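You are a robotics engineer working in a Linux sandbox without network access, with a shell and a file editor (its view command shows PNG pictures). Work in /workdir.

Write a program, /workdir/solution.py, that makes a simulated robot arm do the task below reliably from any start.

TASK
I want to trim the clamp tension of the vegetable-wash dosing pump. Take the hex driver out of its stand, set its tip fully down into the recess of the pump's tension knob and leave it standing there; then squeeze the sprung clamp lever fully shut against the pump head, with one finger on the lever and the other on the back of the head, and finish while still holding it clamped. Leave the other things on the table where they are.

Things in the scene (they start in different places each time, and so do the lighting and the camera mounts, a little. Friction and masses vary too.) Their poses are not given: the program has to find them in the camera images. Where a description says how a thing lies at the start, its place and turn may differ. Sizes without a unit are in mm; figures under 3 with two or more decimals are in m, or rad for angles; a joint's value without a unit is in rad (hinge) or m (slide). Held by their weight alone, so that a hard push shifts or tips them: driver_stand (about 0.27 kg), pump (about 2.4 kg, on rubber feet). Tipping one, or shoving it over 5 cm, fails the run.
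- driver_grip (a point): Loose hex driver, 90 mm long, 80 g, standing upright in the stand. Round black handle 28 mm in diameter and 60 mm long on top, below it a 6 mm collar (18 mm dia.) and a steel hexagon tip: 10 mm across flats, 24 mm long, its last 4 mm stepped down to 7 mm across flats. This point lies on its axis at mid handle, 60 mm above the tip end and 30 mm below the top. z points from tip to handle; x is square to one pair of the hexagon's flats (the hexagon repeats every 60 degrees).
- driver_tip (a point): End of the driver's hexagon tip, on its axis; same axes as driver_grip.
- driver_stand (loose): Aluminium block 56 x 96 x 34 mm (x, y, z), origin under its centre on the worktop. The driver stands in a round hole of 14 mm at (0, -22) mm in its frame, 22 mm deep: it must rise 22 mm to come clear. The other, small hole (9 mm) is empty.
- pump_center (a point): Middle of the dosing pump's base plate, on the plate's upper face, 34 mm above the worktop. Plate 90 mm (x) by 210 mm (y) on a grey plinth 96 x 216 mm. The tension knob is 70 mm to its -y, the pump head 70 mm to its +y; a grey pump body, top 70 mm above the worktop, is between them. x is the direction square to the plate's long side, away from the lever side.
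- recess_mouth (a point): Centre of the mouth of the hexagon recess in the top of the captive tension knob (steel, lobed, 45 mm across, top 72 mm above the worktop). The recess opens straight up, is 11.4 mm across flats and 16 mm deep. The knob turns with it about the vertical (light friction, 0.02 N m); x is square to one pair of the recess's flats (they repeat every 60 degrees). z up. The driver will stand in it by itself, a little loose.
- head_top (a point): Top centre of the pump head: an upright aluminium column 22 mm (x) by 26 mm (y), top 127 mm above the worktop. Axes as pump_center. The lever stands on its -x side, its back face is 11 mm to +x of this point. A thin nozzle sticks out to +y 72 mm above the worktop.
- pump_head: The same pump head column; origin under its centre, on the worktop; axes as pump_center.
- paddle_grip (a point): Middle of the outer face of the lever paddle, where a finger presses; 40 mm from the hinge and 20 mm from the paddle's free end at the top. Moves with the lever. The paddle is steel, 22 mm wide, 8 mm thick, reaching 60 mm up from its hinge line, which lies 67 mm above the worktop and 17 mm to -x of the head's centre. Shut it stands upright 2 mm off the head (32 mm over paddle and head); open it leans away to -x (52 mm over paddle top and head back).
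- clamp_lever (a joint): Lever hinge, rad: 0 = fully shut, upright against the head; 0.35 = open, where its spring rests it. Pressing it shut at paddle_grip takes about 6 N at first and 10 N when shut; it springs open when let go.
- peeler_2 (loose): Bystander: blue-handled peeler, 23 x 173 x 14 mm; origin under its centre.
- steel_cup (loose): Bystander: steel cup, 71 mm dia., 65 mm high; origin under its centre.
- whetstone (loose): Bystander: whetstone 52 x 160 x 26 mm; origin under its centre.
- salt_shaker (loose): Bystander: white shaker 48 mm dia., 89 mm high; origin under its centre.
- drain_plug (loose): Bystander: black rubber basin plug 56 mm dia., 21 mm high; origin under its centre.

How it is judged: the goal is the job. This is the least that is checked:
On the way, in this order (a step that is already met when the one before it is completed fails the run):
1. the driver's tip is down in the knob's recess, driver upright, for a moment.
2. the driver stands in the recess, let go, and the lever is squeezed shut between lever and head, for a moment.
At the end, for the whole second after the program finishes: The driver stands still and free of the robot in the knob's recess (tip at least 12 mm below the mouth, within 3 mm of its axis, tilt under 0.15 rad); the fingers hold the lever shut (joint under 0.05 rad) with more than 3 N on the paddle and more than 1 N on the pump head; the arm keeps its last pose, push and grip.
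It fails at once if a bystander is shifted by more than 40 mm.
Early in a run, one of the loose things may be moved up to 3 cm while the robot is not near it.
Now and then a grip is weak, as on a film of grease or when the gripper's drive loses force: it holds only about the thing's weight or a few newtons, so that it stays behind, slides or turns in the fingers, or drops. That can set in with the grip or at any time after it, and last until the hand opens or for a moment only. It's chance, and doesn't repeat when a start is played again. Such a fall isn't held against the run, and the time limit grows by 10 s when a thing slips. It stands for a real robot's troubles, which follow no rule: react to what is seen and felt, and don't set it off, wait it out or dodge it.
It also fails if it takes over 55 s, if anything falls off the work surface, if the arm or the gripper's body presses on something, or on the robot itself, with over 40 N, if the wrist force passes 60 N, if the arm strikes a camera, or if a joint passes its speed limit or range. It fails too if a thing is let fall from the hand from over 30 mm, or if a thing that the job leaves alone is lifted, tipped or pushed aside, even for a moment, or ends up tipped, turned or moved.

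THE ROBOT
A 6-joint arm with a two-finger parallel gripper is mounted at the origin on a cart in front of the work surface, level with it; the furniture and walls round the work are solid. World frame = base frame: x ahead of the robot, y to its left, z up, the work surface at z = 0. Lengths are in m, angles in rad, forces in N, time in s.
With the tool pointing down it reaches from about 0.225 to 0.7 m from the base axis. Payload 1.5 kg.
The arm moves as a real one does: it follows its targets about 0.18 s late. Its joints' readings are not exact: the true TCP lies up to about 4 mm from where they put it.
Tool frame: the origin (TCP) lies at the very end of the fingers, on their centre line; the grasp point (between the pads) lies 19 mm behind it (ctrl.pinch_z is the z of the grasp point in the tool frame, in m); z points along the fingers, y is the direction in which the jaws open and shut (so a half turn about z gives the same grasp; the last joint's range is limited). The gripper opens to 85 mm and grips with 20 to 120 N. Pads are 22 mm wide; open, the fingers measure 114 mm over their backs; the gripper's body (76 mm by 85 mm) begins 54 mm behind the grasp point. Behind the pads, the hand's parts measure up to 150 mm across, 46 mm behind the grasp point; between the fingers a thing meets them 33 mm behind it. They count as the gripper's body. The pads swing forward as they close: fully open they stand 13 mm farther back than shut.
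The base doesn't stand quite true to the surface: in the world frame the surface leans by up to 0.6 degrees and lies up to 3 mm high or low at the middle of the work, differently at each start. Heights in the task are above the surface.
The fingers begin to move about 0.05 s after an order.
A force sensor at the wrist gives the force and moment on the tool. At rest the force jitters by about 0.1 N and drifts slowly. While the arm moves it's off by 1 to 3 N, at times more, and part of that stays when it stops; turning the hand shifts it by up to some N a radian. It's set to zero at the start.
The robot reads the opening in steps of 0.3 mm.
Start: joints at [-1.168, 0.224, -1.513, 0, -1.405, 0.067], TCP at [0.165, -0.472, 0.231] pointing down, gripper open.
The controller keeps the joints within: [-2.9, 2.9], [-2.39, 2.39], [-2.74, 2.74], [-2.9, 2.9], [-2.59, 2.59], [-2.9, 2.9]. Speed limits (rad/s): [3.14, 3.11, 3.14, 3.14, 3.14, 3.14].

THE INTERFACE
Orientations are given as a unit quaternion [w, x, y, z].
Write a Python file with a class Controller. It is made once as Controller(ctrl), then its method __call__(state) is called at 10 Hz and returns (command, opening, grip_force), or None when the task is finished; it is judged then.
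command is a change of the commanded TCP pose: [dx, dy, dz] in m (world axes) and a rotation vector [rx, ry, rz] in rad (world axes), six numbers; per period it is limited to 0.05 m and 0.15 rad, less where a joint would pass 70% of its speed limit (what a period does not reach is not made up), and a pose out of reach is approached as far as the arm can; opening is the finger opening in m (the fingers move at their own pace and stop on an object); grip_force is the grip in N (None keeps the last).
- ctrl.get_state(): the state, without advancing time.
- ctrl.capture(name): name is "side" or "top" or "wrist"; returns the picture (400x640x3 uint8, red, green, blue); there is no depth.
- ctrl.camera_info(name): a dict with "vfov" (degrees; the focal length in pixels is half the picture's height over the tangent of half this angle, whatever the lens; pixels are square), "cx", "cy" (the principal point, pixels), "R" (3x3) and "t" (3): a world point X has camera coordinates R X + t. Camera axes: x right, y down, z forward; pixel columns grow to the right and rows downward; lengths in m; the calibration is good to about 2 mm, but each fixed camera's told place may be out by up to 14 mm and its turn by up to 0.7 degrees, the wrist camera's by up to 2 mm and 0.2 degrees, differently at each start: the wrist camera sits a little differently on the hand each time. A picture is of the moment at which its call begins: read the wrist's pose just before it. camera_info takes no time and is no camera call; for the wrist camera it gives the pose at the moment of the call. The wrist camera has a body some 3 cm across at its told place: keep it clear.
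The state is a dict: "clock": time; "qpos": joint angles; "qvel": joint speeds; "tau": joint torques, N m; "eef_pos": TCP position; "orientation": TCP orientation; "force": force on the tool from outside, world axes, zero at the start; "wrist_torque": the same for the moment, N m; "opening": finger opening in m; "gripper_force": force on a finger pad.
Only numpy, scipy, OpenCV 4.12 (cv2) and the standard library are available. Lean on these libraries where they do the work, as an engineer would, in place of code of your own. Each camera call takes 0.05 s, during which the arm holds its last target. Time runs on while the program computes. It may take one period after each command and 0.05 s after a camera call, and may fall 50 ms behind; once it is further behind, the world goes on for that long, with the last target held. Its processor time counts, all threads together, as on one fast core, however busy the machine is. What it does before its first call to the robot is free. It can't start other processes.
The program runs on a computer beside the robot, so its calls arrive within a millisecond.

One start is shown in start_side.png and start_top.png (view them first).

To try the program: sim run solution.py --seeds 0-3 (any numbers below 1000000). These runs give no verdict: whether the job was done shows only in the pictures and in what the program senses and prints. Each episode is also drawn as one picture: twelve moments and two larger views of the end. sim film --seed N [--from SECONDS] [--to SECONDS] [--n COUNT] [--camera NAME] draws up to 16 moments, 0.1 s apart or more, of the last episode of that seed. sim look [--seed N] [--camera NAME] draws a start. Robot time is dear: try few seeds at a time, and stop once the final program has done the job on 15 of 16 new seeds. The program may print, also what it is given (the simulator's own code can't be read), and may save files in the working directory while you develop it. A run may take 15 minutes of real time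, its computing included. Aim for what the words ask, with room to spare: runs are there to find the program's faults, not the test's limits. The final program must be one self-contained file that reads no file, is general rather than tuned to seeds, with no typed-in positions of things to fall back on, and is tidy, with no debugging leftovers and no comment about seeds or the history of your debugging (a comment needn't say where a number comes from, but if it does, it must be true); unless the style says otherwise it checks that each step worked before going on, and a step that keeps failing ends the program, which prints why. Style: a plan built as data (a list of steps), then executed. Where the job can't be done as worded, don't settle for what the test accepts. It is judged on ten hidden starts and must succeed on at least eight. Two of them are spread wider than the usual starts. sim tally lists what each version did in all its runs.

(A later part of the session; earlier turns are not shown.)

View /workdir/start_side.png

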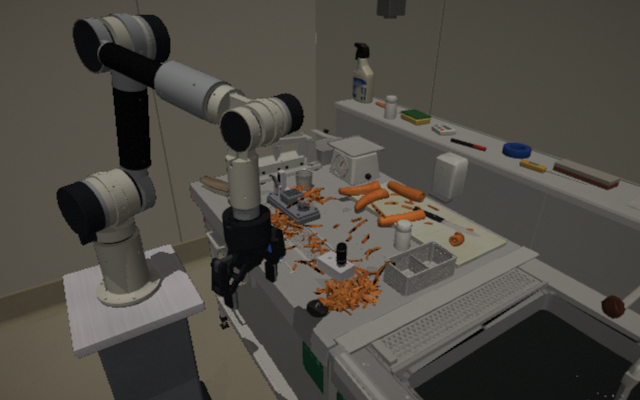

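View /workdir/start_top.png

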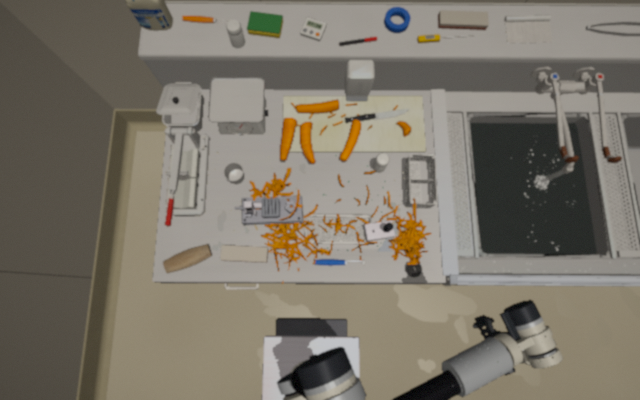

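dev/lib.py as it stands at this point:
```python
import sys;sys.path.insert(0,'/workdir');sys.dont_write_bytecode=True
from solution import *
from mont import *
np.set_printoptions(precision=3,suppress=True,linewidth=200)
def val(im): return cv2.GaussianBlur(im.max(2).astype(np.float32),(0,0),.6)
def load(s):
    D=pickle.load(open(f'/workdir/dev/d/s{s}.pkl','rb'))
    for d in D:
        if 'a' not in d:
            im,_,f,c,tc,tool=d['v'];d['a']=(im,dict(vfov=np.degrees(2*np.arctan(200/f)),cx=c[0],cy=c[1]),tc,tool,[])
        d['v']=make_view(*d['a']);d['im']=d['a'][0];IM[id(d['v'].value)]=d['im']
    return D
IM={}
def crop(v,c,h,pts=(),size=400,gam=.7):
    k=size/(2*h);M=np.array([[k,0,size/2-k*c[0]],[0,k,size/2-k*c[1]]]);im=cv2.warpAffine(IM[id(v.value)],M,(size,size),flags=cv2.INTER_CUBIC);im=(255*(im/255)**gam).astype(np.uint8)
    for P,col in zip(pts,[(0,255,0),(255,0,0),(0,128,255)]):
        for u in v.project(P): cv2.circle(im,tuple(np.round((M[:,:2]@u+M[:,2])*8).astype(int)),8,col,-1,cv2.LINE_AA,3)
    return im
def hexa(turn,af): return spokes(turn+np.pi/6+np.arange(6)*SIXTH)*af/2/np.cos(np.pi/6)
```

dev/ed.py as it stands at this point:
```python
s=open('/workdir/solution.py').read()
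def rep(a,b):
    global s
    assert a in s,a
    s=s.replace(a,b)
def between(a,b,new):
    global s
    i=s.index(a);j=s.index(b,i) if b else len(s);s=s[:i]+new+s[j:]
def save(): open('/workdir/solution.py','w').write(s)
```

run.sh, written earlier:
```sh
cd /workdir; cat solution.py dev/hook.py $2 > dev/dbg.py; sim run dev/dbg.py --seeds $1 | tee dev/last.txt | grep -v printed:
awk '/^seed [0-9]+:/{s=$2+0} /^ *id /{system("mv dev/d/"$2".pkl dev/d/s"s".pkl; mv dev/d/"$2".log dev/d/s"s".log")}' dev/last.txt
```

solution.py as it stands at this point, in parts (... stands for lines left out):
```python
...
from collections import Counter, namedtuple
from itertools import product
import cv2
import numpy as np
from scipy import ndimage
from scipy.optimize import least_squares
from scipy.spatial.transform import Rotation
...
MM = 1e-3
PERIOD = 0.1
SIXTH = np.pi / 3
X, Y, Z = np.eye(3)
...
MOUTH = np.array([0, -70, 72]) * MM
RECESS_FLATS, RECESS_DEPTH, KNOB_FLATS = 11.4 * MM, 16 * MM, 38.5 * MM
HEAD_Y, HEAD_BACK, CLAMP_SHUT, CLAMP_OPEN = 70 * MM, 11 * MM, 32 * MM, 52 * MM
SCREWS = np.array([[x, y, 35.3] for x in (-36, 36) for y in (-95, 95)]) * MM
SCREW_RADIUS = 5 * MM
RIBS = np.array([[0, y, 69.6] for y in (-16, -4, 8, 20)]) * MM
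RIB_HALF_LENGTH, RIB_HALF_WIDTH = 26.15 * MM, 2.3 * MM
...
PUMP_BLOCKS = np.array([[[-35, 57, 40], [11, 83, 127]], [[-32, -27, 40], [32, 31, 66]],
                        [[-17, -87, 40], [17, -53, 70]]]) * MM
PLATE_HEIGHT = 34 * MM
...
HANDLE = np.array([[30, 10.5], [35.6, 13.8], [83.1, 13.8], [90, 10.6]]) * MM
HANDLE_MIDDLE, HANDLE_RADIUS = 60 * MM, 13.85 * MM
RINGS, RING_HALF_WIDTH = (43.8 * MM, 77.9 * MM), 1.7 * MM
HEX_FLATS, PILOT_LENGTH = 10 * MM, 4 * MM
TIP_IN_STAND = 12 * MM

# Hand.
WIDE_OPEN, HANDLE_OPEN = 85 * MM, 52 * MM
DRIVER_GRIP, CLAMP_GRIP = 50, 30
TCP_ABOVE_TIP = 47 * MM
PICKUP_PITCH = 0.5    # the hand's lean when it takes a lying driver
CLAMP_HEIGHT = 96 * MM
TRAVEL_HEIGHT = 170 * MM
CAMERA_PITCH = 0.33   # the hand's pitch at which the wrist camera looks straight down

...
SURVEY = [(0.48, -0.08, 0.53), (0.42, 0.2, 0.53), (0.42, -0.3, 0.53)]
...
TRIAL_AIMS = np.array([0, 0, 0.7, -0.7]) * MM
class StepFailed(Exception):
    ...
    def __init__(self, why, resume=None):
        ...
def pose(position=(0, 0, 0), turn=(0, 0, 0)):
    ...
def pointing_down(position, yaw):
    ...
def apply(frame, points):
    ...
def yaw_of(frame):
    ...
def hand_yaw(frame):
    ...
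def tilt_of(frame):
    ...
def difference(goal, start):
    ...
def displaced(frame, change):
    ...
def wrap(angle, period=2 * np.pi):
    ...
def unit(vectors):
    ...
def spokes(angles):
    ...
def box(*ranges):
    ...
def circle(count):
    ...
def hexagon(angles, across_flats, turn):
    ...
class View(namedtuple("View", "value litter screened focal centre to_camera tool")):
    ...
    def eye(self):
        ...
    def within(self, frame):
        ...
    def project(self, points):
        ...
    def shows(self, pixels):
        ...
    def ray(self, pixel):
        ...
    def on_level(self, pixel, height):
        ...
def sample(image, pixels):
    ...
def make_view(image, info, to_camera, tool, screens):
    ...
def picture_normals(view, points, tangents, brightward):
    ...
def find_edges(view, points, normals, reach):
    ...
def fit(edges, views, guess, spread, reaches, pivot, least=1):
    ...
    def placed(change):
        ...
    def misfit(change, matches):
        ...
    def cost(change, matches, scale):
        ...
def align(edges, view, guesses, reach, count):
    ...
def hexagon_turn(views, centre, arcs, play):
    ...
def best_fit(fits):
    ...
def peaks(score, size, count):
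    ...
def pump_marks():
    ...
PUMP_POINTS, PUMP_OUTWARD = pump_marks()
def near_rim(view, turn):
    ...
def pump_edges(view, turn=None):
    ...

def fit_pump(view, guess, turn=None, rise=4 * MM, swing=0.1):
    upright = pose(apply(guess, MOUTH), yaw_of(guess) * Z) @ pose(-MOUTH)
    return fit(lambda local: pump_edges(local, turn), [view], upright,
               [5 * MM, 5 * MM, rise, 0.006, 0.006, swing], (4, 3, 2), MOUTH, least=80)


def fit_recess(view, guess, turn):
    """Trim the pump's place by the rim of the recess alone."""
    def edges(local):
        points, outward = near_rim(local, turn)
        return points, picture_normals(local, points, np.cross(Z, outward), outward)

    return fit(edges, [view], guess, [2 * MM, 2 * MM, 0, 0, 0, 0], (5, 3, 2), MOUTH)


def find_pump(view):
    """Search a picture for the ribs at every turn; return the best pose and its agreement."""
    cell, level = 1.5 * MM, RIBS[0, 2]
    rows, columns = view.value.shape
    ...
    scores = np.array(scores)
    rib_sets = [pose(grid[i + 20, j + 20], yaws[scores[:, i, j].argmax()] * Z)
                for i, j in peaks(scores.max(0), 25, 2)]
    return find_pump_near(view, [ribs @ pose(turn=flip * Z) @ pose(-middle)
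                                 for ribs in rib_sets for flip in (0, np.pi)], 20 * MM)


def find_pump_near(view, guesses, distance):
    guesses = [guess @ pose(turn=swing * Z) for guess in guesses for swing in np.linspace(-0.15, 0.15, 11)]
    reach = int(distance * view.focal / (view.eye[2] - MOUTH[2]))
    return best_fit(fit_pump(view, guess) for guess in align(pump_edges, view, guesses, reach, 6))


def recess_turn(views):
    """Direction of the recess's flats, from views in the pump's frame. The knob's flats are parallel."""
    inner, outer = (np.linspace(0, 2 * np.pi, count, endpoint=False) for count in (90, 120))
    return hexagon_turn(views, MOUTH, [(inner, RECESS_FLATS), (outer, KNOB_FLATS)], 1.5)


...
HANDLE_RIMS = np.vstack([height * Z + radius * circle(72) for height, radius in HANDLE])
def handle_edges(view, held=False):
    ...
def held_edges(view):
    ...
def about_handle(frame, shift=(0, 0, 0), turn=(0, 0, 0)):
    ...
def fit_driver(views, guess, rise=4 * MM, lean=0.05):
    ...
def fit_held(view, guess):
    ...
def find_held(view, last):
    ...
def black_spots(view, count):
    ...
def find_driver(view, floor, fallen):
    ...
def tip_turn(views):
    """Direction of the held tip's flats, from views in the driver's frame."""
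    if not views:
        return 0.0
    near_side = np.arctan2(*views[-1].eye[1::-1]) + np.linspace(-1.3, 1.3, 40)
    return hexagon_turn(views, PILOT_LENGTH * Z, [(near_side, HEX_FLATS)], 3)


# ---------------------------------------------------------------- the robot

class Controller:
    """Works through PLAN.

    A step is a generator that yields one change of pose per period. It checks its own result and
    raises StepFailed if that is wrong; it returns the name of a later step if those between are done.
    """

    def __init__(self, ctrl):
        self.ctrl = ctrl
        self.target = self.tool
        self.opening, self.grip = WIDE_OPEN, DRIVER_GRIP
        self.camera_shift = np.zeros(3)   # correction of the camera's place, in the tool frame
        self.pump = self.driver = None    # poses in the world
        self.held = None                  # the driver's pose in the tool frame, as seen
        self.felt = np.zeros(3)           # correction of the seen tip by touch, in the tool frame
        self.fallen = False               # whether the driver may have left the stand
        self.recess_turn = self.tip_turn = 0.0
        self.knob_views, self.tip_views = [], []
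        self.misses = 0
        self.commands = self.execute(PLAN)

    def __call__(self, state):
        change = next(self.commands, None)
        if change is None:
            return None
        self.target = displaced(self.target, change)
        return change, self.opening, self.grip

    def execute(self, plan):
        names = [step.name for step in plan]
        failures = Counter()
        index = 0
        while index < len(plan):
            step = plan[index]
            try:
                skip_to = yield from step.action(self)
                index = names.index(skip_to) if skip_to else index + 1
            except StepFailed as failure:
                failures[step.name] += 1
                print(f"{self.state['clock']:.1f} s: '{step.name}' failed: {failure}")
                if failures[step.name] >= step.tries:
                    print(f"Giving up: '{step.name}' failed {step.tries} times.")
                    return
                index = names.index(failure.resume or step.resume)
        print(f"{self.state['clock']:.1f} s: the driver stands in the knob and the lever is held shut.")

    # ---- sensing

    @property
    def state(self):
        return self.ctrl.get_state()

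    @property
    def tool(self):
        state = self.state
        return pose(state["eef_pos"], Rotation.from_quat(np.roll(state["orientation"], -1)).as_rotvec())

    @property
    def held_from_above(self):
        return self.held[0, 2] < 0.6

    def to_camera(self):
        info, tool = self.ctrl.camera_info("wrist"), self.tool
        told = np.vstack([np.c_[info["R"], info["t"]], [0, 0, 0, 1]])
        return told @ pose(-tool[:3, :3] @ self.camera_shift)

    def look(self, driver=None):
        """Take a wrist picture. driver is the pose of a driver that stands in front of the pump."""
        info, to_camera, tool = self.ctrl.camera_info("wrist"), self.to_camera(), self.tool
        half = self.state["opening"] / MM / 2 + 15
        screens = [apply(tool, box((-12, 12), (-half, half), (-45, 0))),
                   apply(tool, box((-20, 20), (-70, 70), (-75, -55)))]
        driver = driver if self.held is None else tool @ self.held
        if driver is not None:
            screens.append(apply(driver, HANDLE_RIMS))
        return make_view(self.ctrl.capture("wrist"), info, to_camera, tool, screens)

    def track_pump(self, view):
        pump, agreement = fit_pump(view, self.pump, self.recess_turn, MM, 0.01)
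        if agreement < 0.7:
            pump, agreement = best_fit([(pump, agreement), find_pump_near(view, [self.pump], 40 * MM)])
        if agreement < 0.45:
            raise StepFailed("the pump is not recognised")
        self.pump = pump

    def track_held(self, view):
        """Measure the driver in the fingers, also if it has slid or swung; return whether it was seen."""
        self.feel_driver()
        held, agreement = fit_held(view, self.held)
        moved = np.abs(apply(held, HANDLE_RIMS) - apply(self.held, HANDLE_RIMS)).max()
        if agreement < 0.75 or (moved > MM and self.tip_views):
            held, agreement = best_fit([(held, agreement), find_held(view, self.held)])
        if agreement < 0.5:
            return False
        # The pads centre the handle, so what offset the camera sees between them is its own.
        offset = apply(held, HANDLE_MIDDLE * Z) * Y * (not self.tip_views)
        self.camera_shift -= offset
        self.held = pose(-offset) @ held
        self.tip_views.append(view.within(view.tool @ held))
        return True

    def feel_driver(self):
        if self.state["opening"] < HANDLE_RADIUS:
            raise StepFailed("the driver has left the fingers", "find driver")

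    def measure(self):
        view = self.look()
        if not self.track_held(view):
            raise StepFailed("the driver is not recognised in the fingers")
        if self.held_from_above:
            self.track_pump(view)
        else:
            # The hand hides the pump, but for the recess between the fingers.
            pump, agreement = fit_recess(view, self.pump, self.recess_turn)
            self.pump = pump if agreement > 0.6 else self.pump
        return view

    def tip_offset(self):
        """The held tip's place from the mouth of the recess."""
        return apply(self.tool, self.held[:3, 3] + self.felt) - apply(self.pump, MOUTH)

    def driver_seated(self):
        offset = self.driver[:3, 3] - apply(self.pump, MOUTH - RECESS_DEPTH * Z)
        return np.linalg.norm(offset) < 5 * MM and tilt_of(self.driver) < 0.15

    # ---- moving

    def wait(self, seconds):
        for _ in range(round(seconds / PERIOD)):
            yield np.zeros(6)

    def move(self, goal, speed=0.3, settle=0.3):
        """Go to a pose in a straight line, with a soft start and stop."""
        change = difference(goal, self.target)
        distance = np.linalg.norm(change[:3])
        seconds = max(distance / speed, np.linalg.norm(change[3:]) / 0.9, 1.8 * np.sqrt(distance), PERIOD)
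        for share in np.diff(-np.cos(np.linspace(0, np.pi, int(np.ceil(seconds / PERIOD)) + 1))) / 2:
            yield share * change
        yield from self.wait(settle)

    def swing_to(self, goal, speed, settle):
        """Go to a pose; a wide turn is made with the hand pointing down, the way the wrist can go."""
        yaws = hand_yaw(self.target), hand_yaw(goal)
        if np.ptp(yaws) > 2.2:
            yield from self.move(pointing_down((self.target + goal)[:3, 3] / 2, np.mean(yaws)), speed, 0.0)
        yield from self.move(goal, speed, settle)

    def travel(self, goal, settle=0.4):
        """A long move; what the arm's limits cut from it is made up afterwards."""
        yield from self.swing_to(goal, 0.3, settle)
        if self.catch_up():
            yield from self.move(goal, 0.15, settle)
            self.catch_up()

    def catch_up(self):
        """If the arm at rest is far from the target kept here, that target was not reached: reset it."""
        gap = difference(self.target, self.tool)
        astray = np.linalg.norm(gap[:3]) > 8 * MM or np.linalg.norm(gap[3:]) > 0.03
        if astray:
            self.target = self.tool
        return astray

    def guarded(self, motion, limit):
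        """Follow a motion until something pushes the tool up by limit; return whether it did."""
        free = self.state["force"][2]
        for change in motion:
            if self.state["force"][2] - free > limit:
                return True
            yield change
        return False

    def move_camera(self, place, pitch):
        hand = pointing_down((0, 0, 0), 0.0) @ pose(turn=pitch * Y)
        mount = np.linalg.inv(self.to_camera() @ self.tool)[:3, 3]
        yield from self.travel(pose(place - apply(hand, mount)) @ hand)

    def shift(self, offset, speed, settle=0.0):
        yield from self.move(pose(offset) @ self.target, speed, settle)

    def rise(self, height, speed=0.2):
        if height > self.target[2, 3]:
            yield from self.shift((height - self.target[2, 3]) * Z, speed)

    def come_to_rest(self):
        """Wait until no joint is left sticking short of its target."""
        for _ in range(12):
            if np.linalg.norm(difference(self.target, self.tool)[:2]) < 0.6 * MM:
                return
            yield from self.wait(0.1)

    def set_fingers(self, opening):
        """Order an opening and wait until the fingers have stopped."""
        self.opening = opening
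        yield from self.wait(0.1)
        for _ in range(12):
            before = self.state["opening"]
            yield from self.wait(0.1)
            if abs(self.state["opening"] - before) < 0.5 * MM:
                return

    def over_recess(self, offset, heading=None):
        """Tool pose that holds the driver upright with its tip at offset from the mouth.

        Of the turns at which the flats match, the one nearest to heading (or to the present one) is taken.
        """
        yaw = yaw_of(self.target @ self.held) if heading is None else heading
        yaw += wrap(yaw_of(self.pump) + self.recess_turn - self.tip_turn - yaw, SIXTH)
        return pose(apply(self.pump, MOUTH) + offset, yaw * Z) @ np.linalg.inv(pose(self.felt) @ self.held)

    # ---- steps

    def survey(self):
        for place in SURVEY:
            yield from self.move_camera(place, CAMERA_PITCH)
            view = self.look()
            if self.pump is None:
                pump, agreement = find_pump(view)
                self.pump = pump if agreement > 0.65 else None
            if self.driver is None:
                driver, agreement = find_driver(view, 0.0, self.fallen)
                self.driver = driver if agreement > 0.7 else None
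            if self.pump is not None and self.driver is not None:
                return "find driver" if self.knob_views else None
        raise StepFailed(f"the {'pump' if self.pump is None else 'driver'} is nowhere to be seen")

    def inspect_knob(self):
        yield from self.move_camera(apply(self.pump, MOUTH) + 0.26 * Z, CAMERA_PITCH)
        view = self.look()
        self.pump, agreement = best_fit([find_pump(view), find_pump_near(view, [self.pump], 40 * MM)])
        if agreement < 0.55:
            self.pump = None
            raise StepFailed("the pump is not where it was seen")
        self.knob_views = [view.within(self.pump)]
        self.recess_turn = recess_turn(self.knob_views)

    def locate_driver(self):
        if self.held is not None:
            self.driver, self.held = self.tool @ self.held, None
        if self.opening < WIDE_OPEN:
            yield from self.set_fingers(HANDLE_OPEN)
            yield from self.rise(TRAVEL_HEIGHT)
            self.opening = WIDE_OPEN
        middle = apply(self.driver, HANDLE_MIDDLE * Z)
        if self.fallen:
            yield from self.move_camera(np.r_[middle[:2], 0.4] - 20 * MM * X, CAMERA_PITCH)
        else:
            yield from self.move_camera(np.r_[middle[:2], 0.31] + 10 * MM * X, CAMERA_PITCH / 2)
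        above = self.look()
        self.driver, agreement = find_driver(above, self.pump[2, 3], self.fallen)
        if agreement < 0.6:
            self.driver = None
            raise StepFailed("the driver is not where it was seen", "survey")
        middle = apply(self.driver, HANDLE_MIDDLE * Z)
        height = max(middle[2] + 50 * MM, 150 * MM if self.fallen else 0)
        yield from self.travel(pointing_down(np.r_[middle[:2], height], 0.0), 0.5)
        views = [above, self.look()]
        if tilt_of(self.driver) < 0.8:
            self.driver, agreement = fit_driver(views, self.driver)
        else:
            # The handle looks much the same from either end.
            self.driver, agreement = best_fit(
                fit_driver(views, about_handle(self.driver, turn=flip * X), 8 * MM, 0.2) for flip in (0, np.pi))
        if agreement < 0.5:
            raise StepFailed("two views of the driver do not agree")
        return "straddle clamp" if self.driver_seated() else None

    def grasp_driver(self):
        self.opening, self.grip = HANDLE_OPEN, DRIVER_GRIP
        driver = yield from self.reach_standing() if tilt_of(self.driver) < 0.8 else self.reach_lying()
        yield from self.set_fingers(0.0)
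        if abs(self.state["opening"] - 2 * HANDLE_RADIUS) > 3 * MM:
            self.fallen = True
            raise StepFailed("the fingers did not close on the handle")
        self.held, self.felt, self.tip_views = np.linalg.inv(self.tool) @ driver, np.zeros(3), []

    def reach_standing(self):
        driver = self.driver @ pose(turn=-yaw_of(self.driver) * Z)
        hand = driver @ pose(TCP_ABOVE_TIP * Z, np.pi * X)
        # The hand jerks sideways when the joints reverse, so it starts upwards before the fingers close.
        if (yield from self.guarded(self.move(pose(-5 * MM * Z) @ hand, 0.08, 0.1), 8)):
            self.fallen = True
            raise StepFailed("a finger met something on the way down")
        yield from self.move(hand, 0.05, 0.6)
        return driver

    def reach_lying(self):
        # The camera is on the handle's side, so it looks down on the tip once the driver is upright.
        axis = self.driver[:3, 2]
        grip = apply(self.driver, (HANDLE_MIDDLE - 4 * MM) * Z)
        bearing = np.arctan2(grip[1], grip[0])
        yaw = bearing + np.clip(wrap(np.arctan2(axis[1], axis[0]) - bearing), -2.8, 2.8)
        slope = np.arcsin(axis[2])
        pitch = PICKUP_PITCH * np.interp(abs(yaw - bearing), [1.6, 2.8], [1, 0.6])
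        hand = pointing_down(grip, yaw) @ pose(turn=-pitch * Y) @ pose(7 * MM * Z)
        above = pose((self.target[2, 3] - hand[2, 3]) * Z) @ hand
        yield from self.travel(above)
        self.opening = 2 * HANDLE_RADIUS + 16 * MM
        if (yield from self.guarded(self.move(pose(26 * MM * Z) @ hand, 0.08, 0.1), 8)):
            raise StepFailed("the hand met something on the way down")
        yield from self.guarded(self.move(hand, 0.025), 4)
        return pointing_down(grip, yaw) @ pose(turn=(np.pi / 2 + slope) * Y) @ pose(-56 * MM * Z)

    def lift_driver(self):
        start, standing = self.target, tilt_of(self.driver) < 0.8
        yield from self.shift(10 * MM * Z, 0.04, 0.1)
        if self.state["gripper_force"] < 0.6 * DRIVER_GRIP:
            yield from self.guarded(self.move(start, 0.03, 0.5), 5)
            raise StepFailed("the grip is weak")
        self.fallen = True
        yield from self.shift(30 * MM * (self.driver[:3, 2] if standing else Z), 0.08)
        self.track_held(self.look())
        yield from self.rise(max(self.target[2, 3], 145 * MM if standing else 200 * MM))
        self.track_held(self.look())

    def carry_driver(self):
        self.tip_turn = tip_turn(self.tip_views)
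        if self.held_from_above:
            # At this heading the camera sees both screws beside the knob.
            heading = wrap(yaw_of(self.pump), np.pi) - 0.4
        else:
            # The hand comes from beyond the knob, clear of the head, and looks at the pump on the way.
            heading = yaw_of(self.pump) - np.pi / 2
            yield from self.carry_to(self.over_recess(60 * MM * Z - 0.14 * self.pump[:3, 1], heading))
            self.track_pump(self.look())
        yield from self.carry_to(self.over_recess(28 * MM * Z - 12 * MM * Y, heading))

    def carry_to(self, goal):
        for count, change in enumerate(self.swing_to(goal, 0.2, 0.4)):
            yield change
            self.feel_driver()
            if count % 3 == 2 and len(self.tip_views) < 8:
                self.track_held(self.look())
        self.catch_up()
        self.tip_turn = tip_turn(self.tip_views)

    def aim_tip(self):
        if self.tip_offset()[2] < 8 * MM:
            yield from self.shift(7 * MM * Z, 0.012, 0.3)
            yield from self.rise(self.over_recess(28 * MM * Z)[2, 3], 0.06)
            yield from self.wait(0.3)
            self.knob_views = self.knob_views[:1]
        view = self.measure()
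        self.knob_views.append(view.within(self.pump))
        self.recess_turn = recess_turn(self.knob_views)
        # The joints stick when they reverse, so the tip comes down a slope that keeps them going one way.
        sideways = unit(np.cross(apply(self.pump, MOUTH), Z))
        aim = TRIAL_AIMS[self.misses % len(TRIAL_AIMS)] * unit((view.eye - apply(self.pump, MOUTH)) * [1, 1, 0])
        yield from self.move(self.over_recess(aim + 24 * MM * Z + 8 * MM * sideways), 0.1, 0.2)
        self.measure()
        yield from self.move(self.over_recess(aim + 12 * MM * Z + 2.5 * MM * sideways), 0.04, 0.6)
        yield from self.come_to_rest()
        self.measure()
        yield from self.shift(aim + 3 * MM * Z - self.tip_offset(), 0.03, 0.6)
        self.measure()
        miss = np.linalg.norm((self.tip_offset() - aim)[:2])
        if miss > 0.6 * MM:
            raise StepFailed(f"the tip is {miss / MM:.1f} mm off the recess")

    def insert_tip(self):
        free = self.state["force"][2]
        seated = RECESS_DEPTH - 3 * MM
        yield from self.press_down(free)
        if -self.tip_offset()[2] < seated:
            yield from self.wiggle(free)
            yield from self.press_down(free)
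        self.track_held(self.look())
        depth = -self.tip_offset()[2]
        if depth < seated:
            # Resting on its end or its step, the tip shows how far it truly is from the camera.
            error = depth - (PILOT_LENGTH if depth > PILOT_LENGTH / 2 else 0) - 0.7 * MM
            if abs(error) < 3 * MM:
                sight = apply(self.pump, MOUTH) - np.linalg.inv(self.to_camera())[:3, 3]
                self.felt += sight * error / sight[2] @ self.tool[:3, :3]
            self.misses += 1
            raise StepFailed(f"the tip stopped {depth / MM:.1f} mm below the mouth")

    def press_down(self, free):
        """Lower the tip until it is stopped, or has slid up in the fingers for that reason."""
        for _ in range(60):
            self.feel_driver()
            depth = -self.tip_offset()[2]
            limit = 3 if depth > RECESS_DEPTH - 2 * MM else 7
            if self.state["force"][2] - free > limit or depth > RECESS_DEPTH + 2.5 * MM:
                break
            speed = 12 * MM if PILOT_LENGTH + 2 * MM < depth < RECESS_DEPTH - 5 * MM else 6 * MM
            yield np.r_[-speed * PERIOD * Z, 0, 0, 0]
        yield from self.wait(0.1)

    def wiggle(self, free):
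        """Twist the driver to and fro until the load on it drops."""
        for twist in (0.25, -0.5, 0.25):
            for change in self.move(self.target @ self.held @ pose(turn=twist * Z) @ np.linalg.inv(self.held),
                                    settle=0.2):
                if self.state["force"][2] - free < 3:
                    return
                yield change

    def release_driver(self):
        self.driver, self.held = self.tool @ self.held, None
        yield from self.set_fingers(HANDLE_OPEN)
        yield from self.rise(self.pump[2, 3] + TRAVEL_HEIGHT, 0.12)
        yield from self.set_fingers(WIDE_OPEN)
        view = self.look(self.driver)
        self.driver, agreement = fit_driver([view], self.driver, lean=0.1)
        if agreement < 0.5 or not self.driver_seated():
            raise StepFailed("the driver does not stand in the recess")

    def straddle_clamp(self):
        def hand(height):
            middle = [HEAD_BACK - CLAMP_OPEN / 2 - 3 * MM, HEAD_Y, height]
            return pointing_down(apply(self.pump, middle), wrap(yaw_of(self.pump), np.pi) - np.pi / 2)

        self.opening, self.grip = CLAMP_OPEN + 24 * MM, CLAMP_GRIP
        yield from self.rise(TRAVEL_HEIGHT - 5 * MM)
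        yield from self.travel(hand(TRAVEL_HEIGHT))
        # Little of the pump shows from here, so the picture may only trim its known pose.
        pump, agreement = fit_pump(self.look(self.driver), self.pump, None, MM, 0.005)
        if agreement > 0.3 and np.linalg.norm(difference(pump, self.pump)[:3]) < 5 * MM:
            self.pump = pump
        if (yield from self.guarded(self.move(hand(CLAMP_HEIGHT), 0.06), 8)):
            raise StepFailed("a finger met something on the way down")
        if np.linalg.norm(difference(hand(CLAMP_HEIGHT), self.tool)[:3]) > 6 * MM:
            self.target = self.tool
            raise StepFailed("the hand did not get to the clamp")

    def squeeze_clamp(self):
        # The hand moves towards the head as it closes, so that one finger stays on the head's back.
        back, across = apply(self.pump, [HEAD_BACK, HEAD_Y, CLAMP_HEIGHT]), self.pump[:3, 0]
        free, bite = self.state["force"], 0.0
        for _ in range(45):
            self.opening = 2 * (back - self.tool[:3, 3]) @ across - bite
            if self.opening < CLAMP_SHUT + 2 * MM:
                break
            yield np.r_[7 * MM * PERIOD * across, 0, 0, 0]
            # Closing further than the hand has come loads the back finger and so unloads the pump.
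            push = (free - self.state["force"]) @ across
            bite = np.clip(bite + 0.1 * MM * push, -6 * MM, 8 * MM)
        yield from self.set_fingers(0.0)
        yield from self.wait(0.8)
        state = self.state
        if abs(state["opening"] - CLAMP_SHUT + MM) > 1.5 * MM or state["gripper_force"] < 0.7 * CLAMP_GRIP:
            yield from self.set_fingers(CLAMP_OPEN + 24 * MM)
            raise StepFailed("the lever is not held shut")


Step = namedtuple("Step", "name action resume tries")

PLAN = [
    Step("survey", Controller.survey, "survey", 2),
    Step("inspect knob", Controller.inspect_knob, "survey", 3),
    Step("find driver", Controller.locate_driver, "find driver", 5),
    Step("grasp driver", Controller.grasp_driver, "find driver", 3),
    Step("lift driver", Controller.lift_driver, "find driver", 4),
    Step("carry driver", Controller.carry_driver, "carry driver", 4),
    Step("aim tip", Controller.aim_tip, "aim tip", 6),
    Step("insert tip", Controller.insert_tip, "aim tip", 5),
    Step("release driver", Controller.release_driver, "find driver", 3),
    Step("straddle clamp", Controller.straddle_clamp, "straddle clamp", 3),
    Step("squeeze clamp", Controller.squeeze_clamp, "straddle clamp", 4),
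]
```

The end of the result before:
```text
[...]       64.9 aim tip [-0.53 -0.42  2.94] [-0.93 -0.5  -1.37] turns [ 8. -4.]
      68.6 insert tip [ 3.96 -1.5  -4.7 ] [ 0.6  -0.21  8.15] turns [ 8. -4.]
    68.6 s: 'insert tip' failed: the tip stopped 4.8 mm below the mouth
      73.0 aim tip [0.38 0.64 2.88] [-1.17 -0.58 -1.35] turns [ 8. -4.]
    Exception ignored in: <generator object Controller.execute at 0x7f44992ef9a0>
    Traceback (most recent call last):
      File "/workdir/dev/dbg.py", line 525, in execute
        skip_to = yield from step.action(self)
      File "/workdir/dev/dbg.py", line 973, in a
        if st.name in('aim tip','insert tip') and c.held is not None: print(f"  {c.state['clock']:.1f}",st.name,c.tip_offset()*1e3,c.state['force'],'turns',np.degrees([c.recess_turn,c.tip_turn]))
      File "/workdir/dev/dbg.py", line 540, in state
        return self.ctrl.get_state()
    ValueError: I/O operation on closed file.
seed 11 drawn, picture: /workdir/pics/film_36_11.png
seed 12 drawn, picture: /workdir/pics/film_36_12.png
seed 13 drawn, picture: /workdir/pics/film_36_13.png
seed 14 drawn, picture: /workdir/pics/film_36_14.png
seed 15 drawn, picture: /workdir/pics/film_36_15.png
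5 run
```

```bash
cd /workdir/dev; for s in 11 14 15; do echo "### $s"; grep -v '^  \.' d/s$s.log | grep -v 'tip_turn\|recess_turn' | awk '/== carry/{c=1;print;next} /==/{c=0} !(c&&/fit_held/)' | sed -n '5p;/FAILED/,$p' | cut -c1-110 | head -52; done; rm ../m1.png; python3 -c "
from lib import *
o=[]
for s in (11,14,15):
    D=load(s);L=[d for d in D if any(n=='fit_recess' for n,r in d['res'])][:4]
    d=[d for d in D if d['step']=='carry driver' and any(n=='fit_pump' for n,r in d['res'])][0];v=d['v'].within(d['res'][-1][1][0]);o.append(crop(v,v.project(MOUTH),110,[pump_edges(v)[0]],400))
    for d in [L[0],L[2],L[3]]:
        R=dict(d['res']);h=R['fit_held'][0];p=R['fit_recess'][0];v=d['v'];t=dict(L[0]['res'])['recess_turn']
        o.append(crop(v,v.project(apply(p,MOUTH))-[0,15],40,[apply(p,hexa(t,.0114)+MOUTH),apply(v.tool@h,circle(12)*.0053+.004*Z),apply(v.tool@h,held_edges(v.within(v.tool@h))[0])],400))
mont(o,'../m1.png',4)"
```

View /workdir/m1.png

```text
### 11
     find_pump v1 [623.93 -37.47  -0.3 ] z[-0.  0.  1.] yaw -0.332 ag 0.93 (0.10s)
FAILED the driver has left the fingers
10.94 == find driver
     find_driver v8 [ 586.63 -240.5     5.92] z[0.82 0.56 0.1 ] yaw -0.810 ag 0.98 (0.22s)
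     fit_driver v9 [ 585.16 -238.93   10.33] z[0.84 0.54 0.06] yaw -0.886 ag 0.86 (0.01s)
     fit_driver v9 [ 686.25 -172.89   14.03] z[-0.84 -0.55 -0.  ] yaw -0.989 ag 0.87 (0.02s)
14.43 == grasp driver
21.13 == lift driver
     fit_held v10 [-51.13   0.23  18.36] z[ 0.91 -0.   -0.42] yaw -3.140 ag 0.97 (0.01s)
     fit_held v11 [-51.14   0.18  18.39] z[ 0.91 -0.   -0.42] yaw -3.140 ag 0.95 (0.01s)
22.83 == carry driver
     fit_pump v18 [623.87 -33.14   0.13] z[ 0. -0.  1.] yaw -0.328 ag 0.34 (0.01s)
     find_pump_near v18 [611.43 -21.55   3.48] z[0. 0. 1.] yaw -0.336 ag 0.63 (0.08s)
29.58 == aim tip
     fit_held v19 [-51.49   0.14  18.54] z[ 0.91 -0.   -0.41] yaw -3.140 ag 0.96 (0.01s)
     fit_recess v19 [611.77 -21.97   3.48] z[0. 0. 1.] yaw -0.336 ag 0.06 (0.00s)
     fit_held v20 [-51.53   0.15  18.58] z[ 0.91 -0.   -0.41] yaw -3.140 ag 0.95 (0.01s)
     fit_recess v20 [611.01 -21.02   3.48] z[0. 0. 1.] yaw -0.336 ag 0.06 (0.00s)
     fit_held v21 [-51.47   0.16  18.52] z[ 0.91 -0.   -0.41] yaw -3.140 ag 0.96 (0.01s)
     fit_recess v21 [610.36 -20.22   3.48] z[0. 0. 1.] yaw -0.336 ag 0.06 (0.01s)
     fit_held v22 [-51.35   0.13  18.46] z[ 0.91 -0.   -0.41] yaw -3.140 ag 0.96 (0.01s)
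     fit_recess v22 [612.99 -17.95   3.47] z[0. 0. 1.] yaw -0.336 ag 1.00 (0.00s)
FAILED the tip is 3.9 mm off the recess
32.18 == aim tip
     fit_held v23 [-51.5   0.1  18.5] z[ 0.91 -0.   -0.41] yaw -3.140 ag 0.97 (0.01s)
     fit_recess v23 [614.63 -17.7    3.47] z[0. 0. 1.] yaw -0.336 ag 0.17 (0.00s)
     fit_held v24 [-51.47   0.11  18.48] z[ 0.91 -0.   -0.41] yaw -3.140 ag 0.96 (0.01s)
     fit_recess v24 [613.77 -13.66   3.46] z[0. 0. 1.] yaw -0.336 ag 1.00 (0.01s)
     fit_held v25 [-51.44   0.08  18.49] z[ 0.91 -0.   -0.41] yaw -3.140 ag 0.96 (0.01s)
     fit_recess v25 [613.76 -13.44   3.46] z[0. 0. 1.] yaw -0.336 ag 1.00 (0.00s)
     fit_held v26 [-51.42   0.07  18.54] z[ 0.91 -0.   -0.41] yaw -3.140 ag 0.96 (0.01s)
     fit_recess v26 [613.65 -13.44   3.46] z[0. 0. 1.] yaw -0.336 ag 1.00 (0.01s)
36.38 == insert tip
     fit_held v27 [-50.51   0.25  19.45] z[ 0.9  -0.   -0.44] yaw -3.140 ag 0.95 (0.01s)
     find_held v27 [-50.06   0.21  19.08] z[ 0.9  -0.   -0.44] yaw -3.140 ag 0.95 (0.14s)
40.29 == release driver
     fit_driver v28 [589.65 -82.04  54.64] z[-0.03  0.05  1.  ] yaw -1.915 ag 0.33 (0.02s)
FAILED the driver does not stand in the recess
41.84 == find driver
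     find_driver v29 [592.99 -76.41  58.9 ] z[-0.1  -0.08  0.99] yaw -0.002 ag 1.00 (0.22s)
     fit_driver v30 [593.07 -75.26  56.49] z[-0.1  -0.1   0.99] yaw -0.002 ag 0.94 (0.01s)
45.34 == grasp driver
47.54 == lift driver
     fit_held v31 [ 0.14  0.09 47.93] z[-0. -0. -1.] yaw 0.001 ag 0.96 (0.01s)
     fit_held v32 [ 0.18  0.1  47.96] z[-0. -0. -1.] yaw 0.001 ag 0.96 (0.01s)
48.54 == carry driver
50.46 == aim tip
     fit_held v38 [ 0.09  0.2  48.01] z[-0. -0. -1.] yaw 0.001 ag 0.95 (0.01s)
     fit_pump v38 [615.08 -10.7    1.8 ] z[0. 0. 1.] yaw -0.333 ag 0.62 (0.01s)
     find_pump_near v38 [615.43  -8.91  -0.74] z[-0. -0.  1.] yaw -0.332 ag 0.86 (0.07s)
     fit_held v39 [ 0.1   0.19 48.14] z[-0. -0. -1.] yaw 0.001 ag 0.95 (0.01s)
     fit_pump v39 [615.42  -8.77  -1.16] z[-0.  0.  1.] yaw -0.334 ag 0.87 (0.01s)
### 14
     find_pump v1 [555.88  94.78   2.68] z[-0. -0.  1.] yaw 0.251 ag 0.99 (0.10s)
FAILED the driver has left the fingers
11.57 == find driver
     find_driver v10 [ 438.45 -114.85   14.88] z[0.8  0.6  0.09] yaw -0.772 ag 0.86 (0.23s)
     fit_driver v11 [ 435.86 -117.41    9.47] z[0.81 0.59 0.04] yaw -0.874 ag 0.72 (0.01s)
     fit_driver v11 [533.44 -45.81  11.22] z[-0.81 -0.59  0.01] yaw -0.963 ag 0.85 (0.01s)
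15.07 == grasp driver
21.68 == lift driver
     fit_held v12 [-50.25   0.29  20.16] z[ 0.88 -0.   -0.47] yaw -3.140 ag 0.51 (0.01s)
     find_held v12 [-53.58  -0.17  10.35] z[ 0.93  0.   -0.36] yaw -3.140 ag 0.96 (0.14s)
     fit_held v13 [-53.27  -0.4   10.15] z[ 0.93  0.01 -0.37] yaw -3.140 ag 0.95 (0.01s)
23.54 == carry driver
     fit_pump v20 [555.87  92.36   2.47] z[-0.  0.  1.] yaw 0.250 ag 0.19 (0.01s)
     find_pump_near v20 [575.26  90.51  -2.84] z[0. 0. 1.] yaw 0.251 ag 0.54 (0.06s)
30.64 == aim tip
     fit_held v21 [-53.73  -0.42  10.26] z[ 0.93  0.01 -0.36] yaw -3.140 ag 0.95 (0.01s)
     fit_recess v21 [575.05  90.25  -2.84] z[0. 0. 1.] yaw 0.251 ag 0.50 (0.00s)
     fit_held v22 [-53.79  -0.44  10.29] z[ 0.93  0.01 -0.36] yaw -3.140 ag 0.98 (0.01s)
     fit_recess v22 [575.14  90.27  -2.84] z[0. 0. 1.] yaw 0.251 ag 0.67 (0.00s)
     fit_held v23 [-53.87  -0.46  10.36] z[ 0.93  0.01 -0.36] yaw -3.140 ag 0.95 (0.01s)
     fit_recess v23 [575.31  90.34  -2.84] z[0. 0. 1.] yaw 0.251 ag 0.56 (0.01s)
     fit_held v24 [-53.88  -0.48  10.34] z[ 0.93  0.01 -0.36] yaw -3.140 ag 0.98 (0.01s)
     fit_recess v24 [575.24  90.37  -2.84] z[0. 0. 1.] yaw 0.251 ag 0.56 (0.00s)
33.24 == insert tip
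     fit_held v25 [-54.03  -0.44   9.34] z[ 0.94  0.01 -0.35] yaw -3.140 ag 0.96 (0.01s)
FAILED the tip stopped 12.5 mm below the mouth
35.89 == aim tip
     fit_held v26 [-53.77  -0.47  10.34] z[ 0.93  0.01 -0.36] yaw -3.140 ag 0.94 (0.01s)
     fit_recess v26 [574.99  90.3   -2.84] z[0. 0. 1.] yaw 0.251 ag 0.83 (0.01s)
     fit_held v27 [-53.9   -0.43  10.37] z[ 0.93  0.01 -0.36] yaw -3.140 ag 0.99 (0.01s)
     fit_recess v27 [575.28  90.21  -2.84] z[0. 0. 1.] yaw 0.251 ag 0.61 (0.00s)
     fit_held v28 [-54.11  -0.44  10.51] z[ 0.93  0.01 -0.36] yaw -3.140 ag 0.98 (0.01s)
     fit_recess v28 [575.16  90.35  -2.84] z[0. 0. 1.] yaw 0.251 ag 0.56 (0.00s)
     fit_held v29 [-53.91  -0.46  10.36] z[ 0.93  0.01 -0.36] yaw -3.140 ag 0.98 (0.01s)
     fit_recess v29 [575.22  90.47  -2.84] z[0. 0. 1.] yaw 0.251 ag 0.50 (0.01s)
40.54 == insert tip
     fit_held v30 [-53.89  -0.39   9.33] z[ 0.94  0.01 -0.35] yaw -3.140 ag 0.97 (0.01s)
FAILED the tip stopped 12.4 mm below the mouth
43.29 == aim tip
     fit_held v31 [-53.92  -0.44  10.39] z[ 0.93  0.01 -0.36] yaw -3.140 ag 0.95 (0.01s)
     fit_recess v31 [575.12  90.14  -2.84] z[0. 0. 1.] yaw 0.251 ag 0.78 (0.01s)
     fit_held v32 [-53.85  -0.47  10.34] z[ 0.93  0.01 -0.36] yaw -3.140 ag 0.98 (0.01s)
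     fit_recess v32 [575.14  90.17  -2.84] z[0. 0. 1.] yaw 0.251 ag 0.56 (0.01s)
     fit_held v33 [-53.99  -0.49  10.42] z[ 0.93  0.01 -0.36] yaw -3.140 ag 0.98 (0.01s)
     fit_recess v33 [575.21  90.3   -2.84] z[0. 0. 1.] yaw 0.251 ag 0.56 (0.01s)
     fit_held v34 [-53.84  -0.49  10.35] z[ 0.93  0.01 -0.36] yaw -3.140 ag 0.98 (0.01s)
     fit_recess v34 [575.29  90.45  -2.84] z[0. 0. 1.] yaw 0.251 ag 0.56 (0.00s)
47.79 == insert tip
     fit_held v35 [-53.83  -0.65   9.4 ] z[ 0.94  0.01 -0.35] yaw -3.140 ag 0.97 (0.01s)
FAILED the tip stopped 12.5 mm below the mouth
52.14 == aim tip
     fit_held v36 [-53.81  -0.44   9.97] z[ 0.93  0.01 -0.36] yaw -3.140 ag 0.99 (0.01s)
### 15
     find_pump v1 [589.36 -35.82   1.61] z[-0.   -0.01  1.  ] yaw -0.322 ag 0.97 (0.10s)
FAILED the driver has left the fingers
10.82 == find driver
     find_driver v8 [ 478.74 -190.42    5.91] z[0.99 0.07 0.11] yaw 0.033 ag 0.95 (0.23s)
     fit_driver v9 [ 478.25 -190.05    8.46] z[1.   0.06 0.06] yaw 0.009 ag 0.82 (0.01s)
     fit_driver v9 [ 598.51 -182.04   10.9 ] z[-1.   -0.07  0.01] yaw -2.803 ag 0.93 (0.01s)
14.53 == grasp driver
21.82 == lift driver
FAILED the grip is weak
22.82 == find driver
     find_driver v10 [ 479.38 -191.56    4.38] z[0.99 0.07 0.14] yaw 0.034 ag 0.92 (0.23s)
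     fit_driver v11 [ 478.29 -191.38    8.22] z[1.   0.07 0.07] yaw -0.006 ag 0.82 (0.01s)
     fit_driver v11 [ 598.62 -183.16   11.69] z[-1.   -0.07  0.  ] yaw -1.847 ag 0.92 (0.01s)
29.52 == grasp driver
36.83 == lift driver
     fit_held v12 [-51.82  -0.19   8.02] z[ 0.96  0.   -0.29] yaw -3.140 ag 0.94 (0.01s)
     fit_held v13 [-51.68  -0.07   7.88] z[ 0.96  0.   -0.3 ] yaw -3.140 ag 0.96 (0.01s)
38.52 == carry driver
     fit_pump v20 [592.6  -37.71   1.09] z[-0.  0.  1.] yaw -0.324 ag 0.30 (0.01s)
     find_pump_near v20 [601.52 -33.85   5.07] z[0. 0. 1.] yaw -0.307 ag 0.76 (0.06s)
45.41 == aim tip
     fit_held v21 [-52.22   0.09   8.18] z[ 0.96 -0.   -0.29] yaw -3.140 ag 0.96 (0.01s)
     fit_recess v21 [601.52 -33.85   5.07] z[0. 0. 1.] yaw -0.307 ag 0.00 (0.00s)
     fit_held v22 [-52.28   0.11   8.18] z[ 0.96 -0.   -0.29] yaw -3.140 ag 0.90 (0.01s)
     fit_recess v22 [601.52 -33.85   5.07] z[0. 0. 1.] yaw -0.307 ag 0.00 (0.00s)
     fit_held v23 [-52.06   0.14   7.97] z[ 0.96 -0.   -0.29] yaw -3.140 ag 0.93 (0.01s)
     fit_recess v23 [600.42 -35.14   5.07] z[0. 0. 1.] yaw -0.307 ag 0.11 (0.00s)
     fit_held v24 [-52.05   0.1    7.98] z[ 0.96 -0.   -0.29] yaw -3.140 ag 0.94 (0.01s)
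     fit_recess v24 [601.01 -34.51   5.07] z[0. 0. 1.] yaw -0.307 ag 0.06 (0.01s)
48.01 == insert tip
     fit_held v25 [-51.05  -0.02  13.82] z[ 0.91 -0.   -0.42] yaw -3.141 ag 0.20 (0.01s)
     find_held v25 [-46.13  -0.04   6.99] z[ 0.96  0.   -0.29] yaw -3.140 ag 1.00 (0.14s)
FAILED the tip stopped 6.2 mm below the mouth
52.52 == aim tip
     fit_held v26 [-46.56   0.03   6.91] z[ 0.96 -0.   -0.28] yaw -3.140 ag 0.96 (0.01s)
     fit_recess v26 [601.81 -33.47   5.07] z[0. 0. 1.] yaw -0.307 ag 0.06 (0.00s)
     fit_held v27 [-46.58   0.01   6.93] z[ 0.96  0.   -0.28] yaw -3.140 ag 0.95 (0.01s)
     fit_recess v27 [600.47 -35.03   5.07] z[0. 0. 1.] yaw -0.307 ag 0.22 (0.01s)
     fit_held v28 [-46.67   0.02   7.  ] z[ 0.96 -0.   -0.28] yaw -3.140 ag 0.96 (0.01s)
     fit_recess v28 [600.69 -34.79   5.07] z[0. 0. 1.] yaw -0.307 ag 0.11 (0.00s)
     fit_held v29 [-46.57   0.     6.97] z[ 0.96  0.   -0.28] yaw -3.140 ag 0.96 (0.01s)
     fit_recess v29 [601.74 -33.61   5.07] z[0. 0. 1.] yaw -0.307 ag 0.06 (0.01s)
56.82 == insert tip
     fit_held v30 [-46.38  -0.09   7.22] z[ 0.96  0.   -0.29] yaw -3.140 ag 0.99 (0.01s)
FAILED the tip stopped 5.0 mm below the mouth
60.57 == aim tip
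     fit_held v31 [-46.54   0.     6.9 ] z[ 0.96  0.   -0.28] yaw -3.140 ag 0.94 (0.01s)
     fit_recess v31 [600.   -34.11   5.07] z[0. 0. 1.] yaw -0.307 ag 0.17 (0.00s)
     fit_held v32 [-46.57   0.     6.95] z[ 0.96  0.   -0.28] yaw -3.140 ag 0.95 (0.01s)
     fit_recess v32 [601.22 -34.84   5.07] z[0. 0. 1.] yaw -0.307 ag 0.06 (0.01s)
     fit_held v33 [-46.64   0.05   7.  ] z[ 0.96 -0.   -0.28] yaw -3.140 ag 0.97 (0.01s)
     fit_recess v33 [599.75 -35.38   5.08] z[0. 0. 1.] yaw -0.307 ag 0.17 (0.00s)
Traceback (most recent call last):
  File "<string>", line 6, in <module>
    d=[d for d in D if d['step']=='carry driver' and any(n=='fit_pump' for n,r in d['res'])][0];v=d['v'].within(d['res'][-1][1][0]);o.append(crop(v,v.project(MOUTH),110,[pump_edges(v)[0]],400))
                                                                                                                ~~~~~~~~~~~~~~~^^^
IndexError: invalid index to scalar variable.
```

```text
The path /workdir/m1.png does not exist. Please provide a valid path.
```

```bash
cd /workdir/dev; python3 - <<'E'
from ed import *
between("def find_pump_near","def recess_turn",'''def find_pump_near(view, guesses, distance, rise=4 * MM):
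    """Search for the pump within distance of the guesses, whose height may be out by rise."""
    level = apply(guesses[0], MOUTH)[2]

    def levelled(guess):
        mouth = apply(guess, MOUTH)
        return pose(view.on_level(view.project(mouth), level) - mouth) @ guess

    guesses = [guess @ pose(turn=swing * Z) for guess in guesses for swing in np.linspace(-0.15, 0.15, 11)]
    reach = int(distance * view.focal / (view.eye[2] - level))
    return best_fit(fit_pump(view, levelled(guess), rise=rise)
                    for guess in align(pump_edges, view, guesses, reach, 6))


''')
rep('''    return fit(edges, [view], guess, [2 * MM, 2 * MM, 0, 0, 0, 0], (5, 3, 2), MOUTH)
''','''    return best_fit(fit(edges, [view], pose(3 * MM * shift) @ guess, [2 * MM, 2 * MM, 0, 0, 0, 0], (4, 2), MOUTH)
                    for shift in [np.zeros(3), *circle(6)])
''')
between("    def track_pump","        if agreement < 0.45",'''    def track_pump(self, view, rise=MM):
        """Measure the pump again; it may have been pushed along the worktop."""
        pump, agreement = fit_pump(view, self.pump, self.recess_turn, rise, 0.01)
        if agreement < 0.7:
            pump, agreement = best_fit([(pump, agreement), find_pump_near(view, [self.pump], 40 * MM, 2 * rise)])
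''')
rep("self.track_pump(self.look())","self.track_pump(self.look(), rise=0.1 * MM)")
rep("self.pump = pump if agreement > 0.6 else self.pump","self.pump = pump if agreement > 0.7 else self.pump")
rep('''        above = self.look()
''','''        above = self.look()
        if self.fallen:
            pump, agreement = find_pump_near(above, [self.pump], 40 * MM, 0.5 * MM)
            self.pump = pump if agreement > 0.7 else self.pump
''')
rep("seated = RECESS_DEPTH - 3 * MM","engaged = 2 / 3 * RECESS_DEPTH");rep("< seated:","< engaged:")
rep("        return np.linalg.norm(offset) < 5 * MM and","        return np.hypot(*offset[:2]) < 3 * MM and abs(offset[2]) < 4 * MM and")
between("        yield from self.set_fingers(WIDE_OPEN)\n        view = self.look(self.driver)","        if agreement < 0.5 or not self.driver_seated",'''        yield from self.set_fingers(WIDE_OPEN)
        if self.target[2, 2] > -0.95:
            yield from self.travel(pointing_down(apply(self.pump, MOUTH) + 0.12 * Z, self.knob_heading))
        view = self.look(self.driver)
        self.track_pump(view)
        seat = pose(apply(self.pump, MOUTH - RECESS_DEPTH * Z))
        self.driver, agreement = best_fit(fit_driver([view], seat @ pose(turn=0.08 * lean), lean=0.1)
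                                          for lean in [np.zeros(3), *circle(4)])
''')
rep('''            # At this heading the camera sees both screws beside the knob.
            heading = wrap(yaw_of(self.pump), np.pi) - 0.4
''','''            heading = self.knob_heading
''')
rep('''    @property
    def held_from_above''','''    @property
    def knob_heading(self):
        """Yaw of the hand over the knob at which the camera sees both screws beside it."""
        return wrap(yaw_of(self.pump), np.pi) - 0.4

    @property
    def held_from_above''')
rep("DRIVER_GRIP, CLAMP_GRIP = 50, 30","DRIVER_GRIP, PICKUP_GRIP, CLAMP_GRIP = 50, 90, 30")
rep("self.opening = 2 * HANDLE_RADIUS + 16 * MM","self.opening, self.grip = 2 * HANDLE_RADIUS + 16 * MM, PICKUP_GRIP")
rep("0.6 * DRIVER_GRIP","0.6 * self.grip")
rep('StepFailed("the grip is weak")','StepFailed("the grip is weak", None if standing else "grasp driver")')
rep("        self.opening, self.grip = HANDLE_OPEN, DRIVER_GRIP\n","        self.opening, self.grip, self.held = HANDLE_OPEN, DRIVER_GRIP, None\n")
save()
E
sed -i "s/^        finally:/        except GeneratorExit: st0=_L.update(dead=1);raise\n        finally:\n          if not _L.get('dead'):/" hook.py
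bash run.sh 14-18 dev/drop.py
```

```text
seed 14: ran (51.12 s, 1.52 s of it while the program computed)
  peaks (forces smoothed over 0.04 s; joint_speed as a share of its limit): {'wrist_N': 32.21, 'joint_speed': 0.61}
    id 131388
      WEAK at 10.8 carry driver 0.0
    11.6 s: 'carry driver' failed: the driver has left the fingers
      33.8 aim tip [-0.04 -0.01  2.94] [ 0.1   0.68 -0.39] turns [ 26. -18.]
      37.8 insert tip [ -5.79   3.6  -18.03] [5.17 1.95 6.96] turns [ 26. -18.]
      stands [ -0.22  -0.03 -14.74] 0.015
      clamp 0.03124 29.0 [-4.46 -5.37 13.14] [-5.82 70.55 98.24]
    49.8 s: the driver stands in the knob and the lever is held shut.
seed 15: ran (49.0 s, 1.1 s of it while the program computed)
  peaks (forces smoothed over 0.04 s; joint_speed as a share of its limit): {'wrist_N': 18.77, 'joint_speed': 0.64}
    id 873514
      WEAK at 10.2 carry driver 0.0
    10.8 s: 'carry driver' failed: the driver has left the fingers
      33.6 aim tip [-0.01  0.08  2.87] [-1.17 -1.06 -1.16] turns [ 8. 28.]
      37.0 insert tip [  0.15   0.85 -18.52] [-2.61  1.3   9.02] turns [ 8. 28.]
      stands [  0.12  -0.3  -15.03] 0.016
      clamp 0.03124 31.2 [-1.6  -0.77 11.4 ] [-5.86 72.08 98.59]
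    47.7 s: the driver stands in the knob and the lever is held shut.
seed 16: ran (44.53 s, 1.07 s of it while the program computed)
  peaks (forces smoothed over 0.04 s; joint_speed as a share of its limit): {'wrist_N': 14.87, 'joint_speed': 0.68}
    id 347629
      WEAK at 10.8 carry driver 0.0
    11.4 s: 'carry driver' failed: the driver has left the fingers
      29.0 aim tip [0.03 0.04 2.79] [0.82 2.66 1.22] turns [  0. -12.]
      32.4 insert tip [  0.15   0.69 -18.77] [-1.48  2.83 12.12] turns [  0. -12.]
      stands [  0.11  -0.09 -14.75] 0.016
      clamp 0.03124 32.4 [ 1.01 -1.77 13.74] [-5.21 72.1  97.68]
    43.2 s: the driver stands in the knob and the lever is held shut.
seed 17: stopped at 55.00 s: out of time (55.0 s, 2.24 s of it while the program computed)
  peaks (forces smoothed over 0.04 s; joint_speed as a share of its limit): {'wrist_N': 23.84, 'joint_speed': 0.67}
    id 063998
      WEAK at 11.1 carry driver 0.0
    11.7 s: 'carry driver' failed: the driver has left the fingers
      34.7 aim tip [-0.89  0.56  2.46] [ 0.27 -0.63 -1.26] turns [-10. -18.]
    34.7 s: 'aim tip' failed: the tip is 1.1 mm off the recess
      39.0 aim tip [-0.75  0.5   2.54] [ 0.   -0.44 -1.34] turns [-10. -18.]
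    39.0 s: 'aim tip' failed: the tip is 0.9 mm off the recess
      43.3 aim tip [-0.82  0.53  2.54] [ 0.35 -0.51 -1.52] turns [-10. -18.]
    43.3 s: 'aim tip' failed: the tip is 1.0 mm off the recess
      47.6 aim tip [-0.65  0.39  2.66] [ 0.27 -0.63 -1.3 ] turns [-10. -18.]
    47.6 s: 'aim tip' failed: the tip is 0.8 mm off the recess
      51.9 aim tip [-0.7   0.47  2.63] [ 0.34 -0.33 -1.4 ] turns [-10. -18.]
    51.9 s: 'aim tip' failed: the tip is 0.8 mm off the recess
seed 18: ran (35.56 s, 1.31 s of it while the program computed)
  peaks (forces smoothed over 0.04 s; joint_speed as a share of its limit): {'wrist_N': 44.35, 'joint_speed': 0.67}
    id 804235
      WEAK at 10.5 carry driver 0.0
    11.1 s: 'carry driver' failed: the driver has left the fingers
    18.1 s: 'grasp driver' failed: the hand met something on the way down
    26.2 s: 'grasp driver' failed: the hand met something on the way down
    34.3 s: 'grasp driver' failed: the hand met something on the way down
    Giving up: 'grasp driver' failed 3 times.
seed 14 drawn, picture: /workdir/pics/film_41_14.png
seed 15 drawn, picture: /workdir/pics/film_41_15.png
seed 16 drawn, picture: /workdir/pics/film_41_16.png
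seed 17 drawn, picture: /workdir/pics/film_41_17.png
seed 18 drawn, picture: /workdir/pics/film_41_18.png
5 run
```

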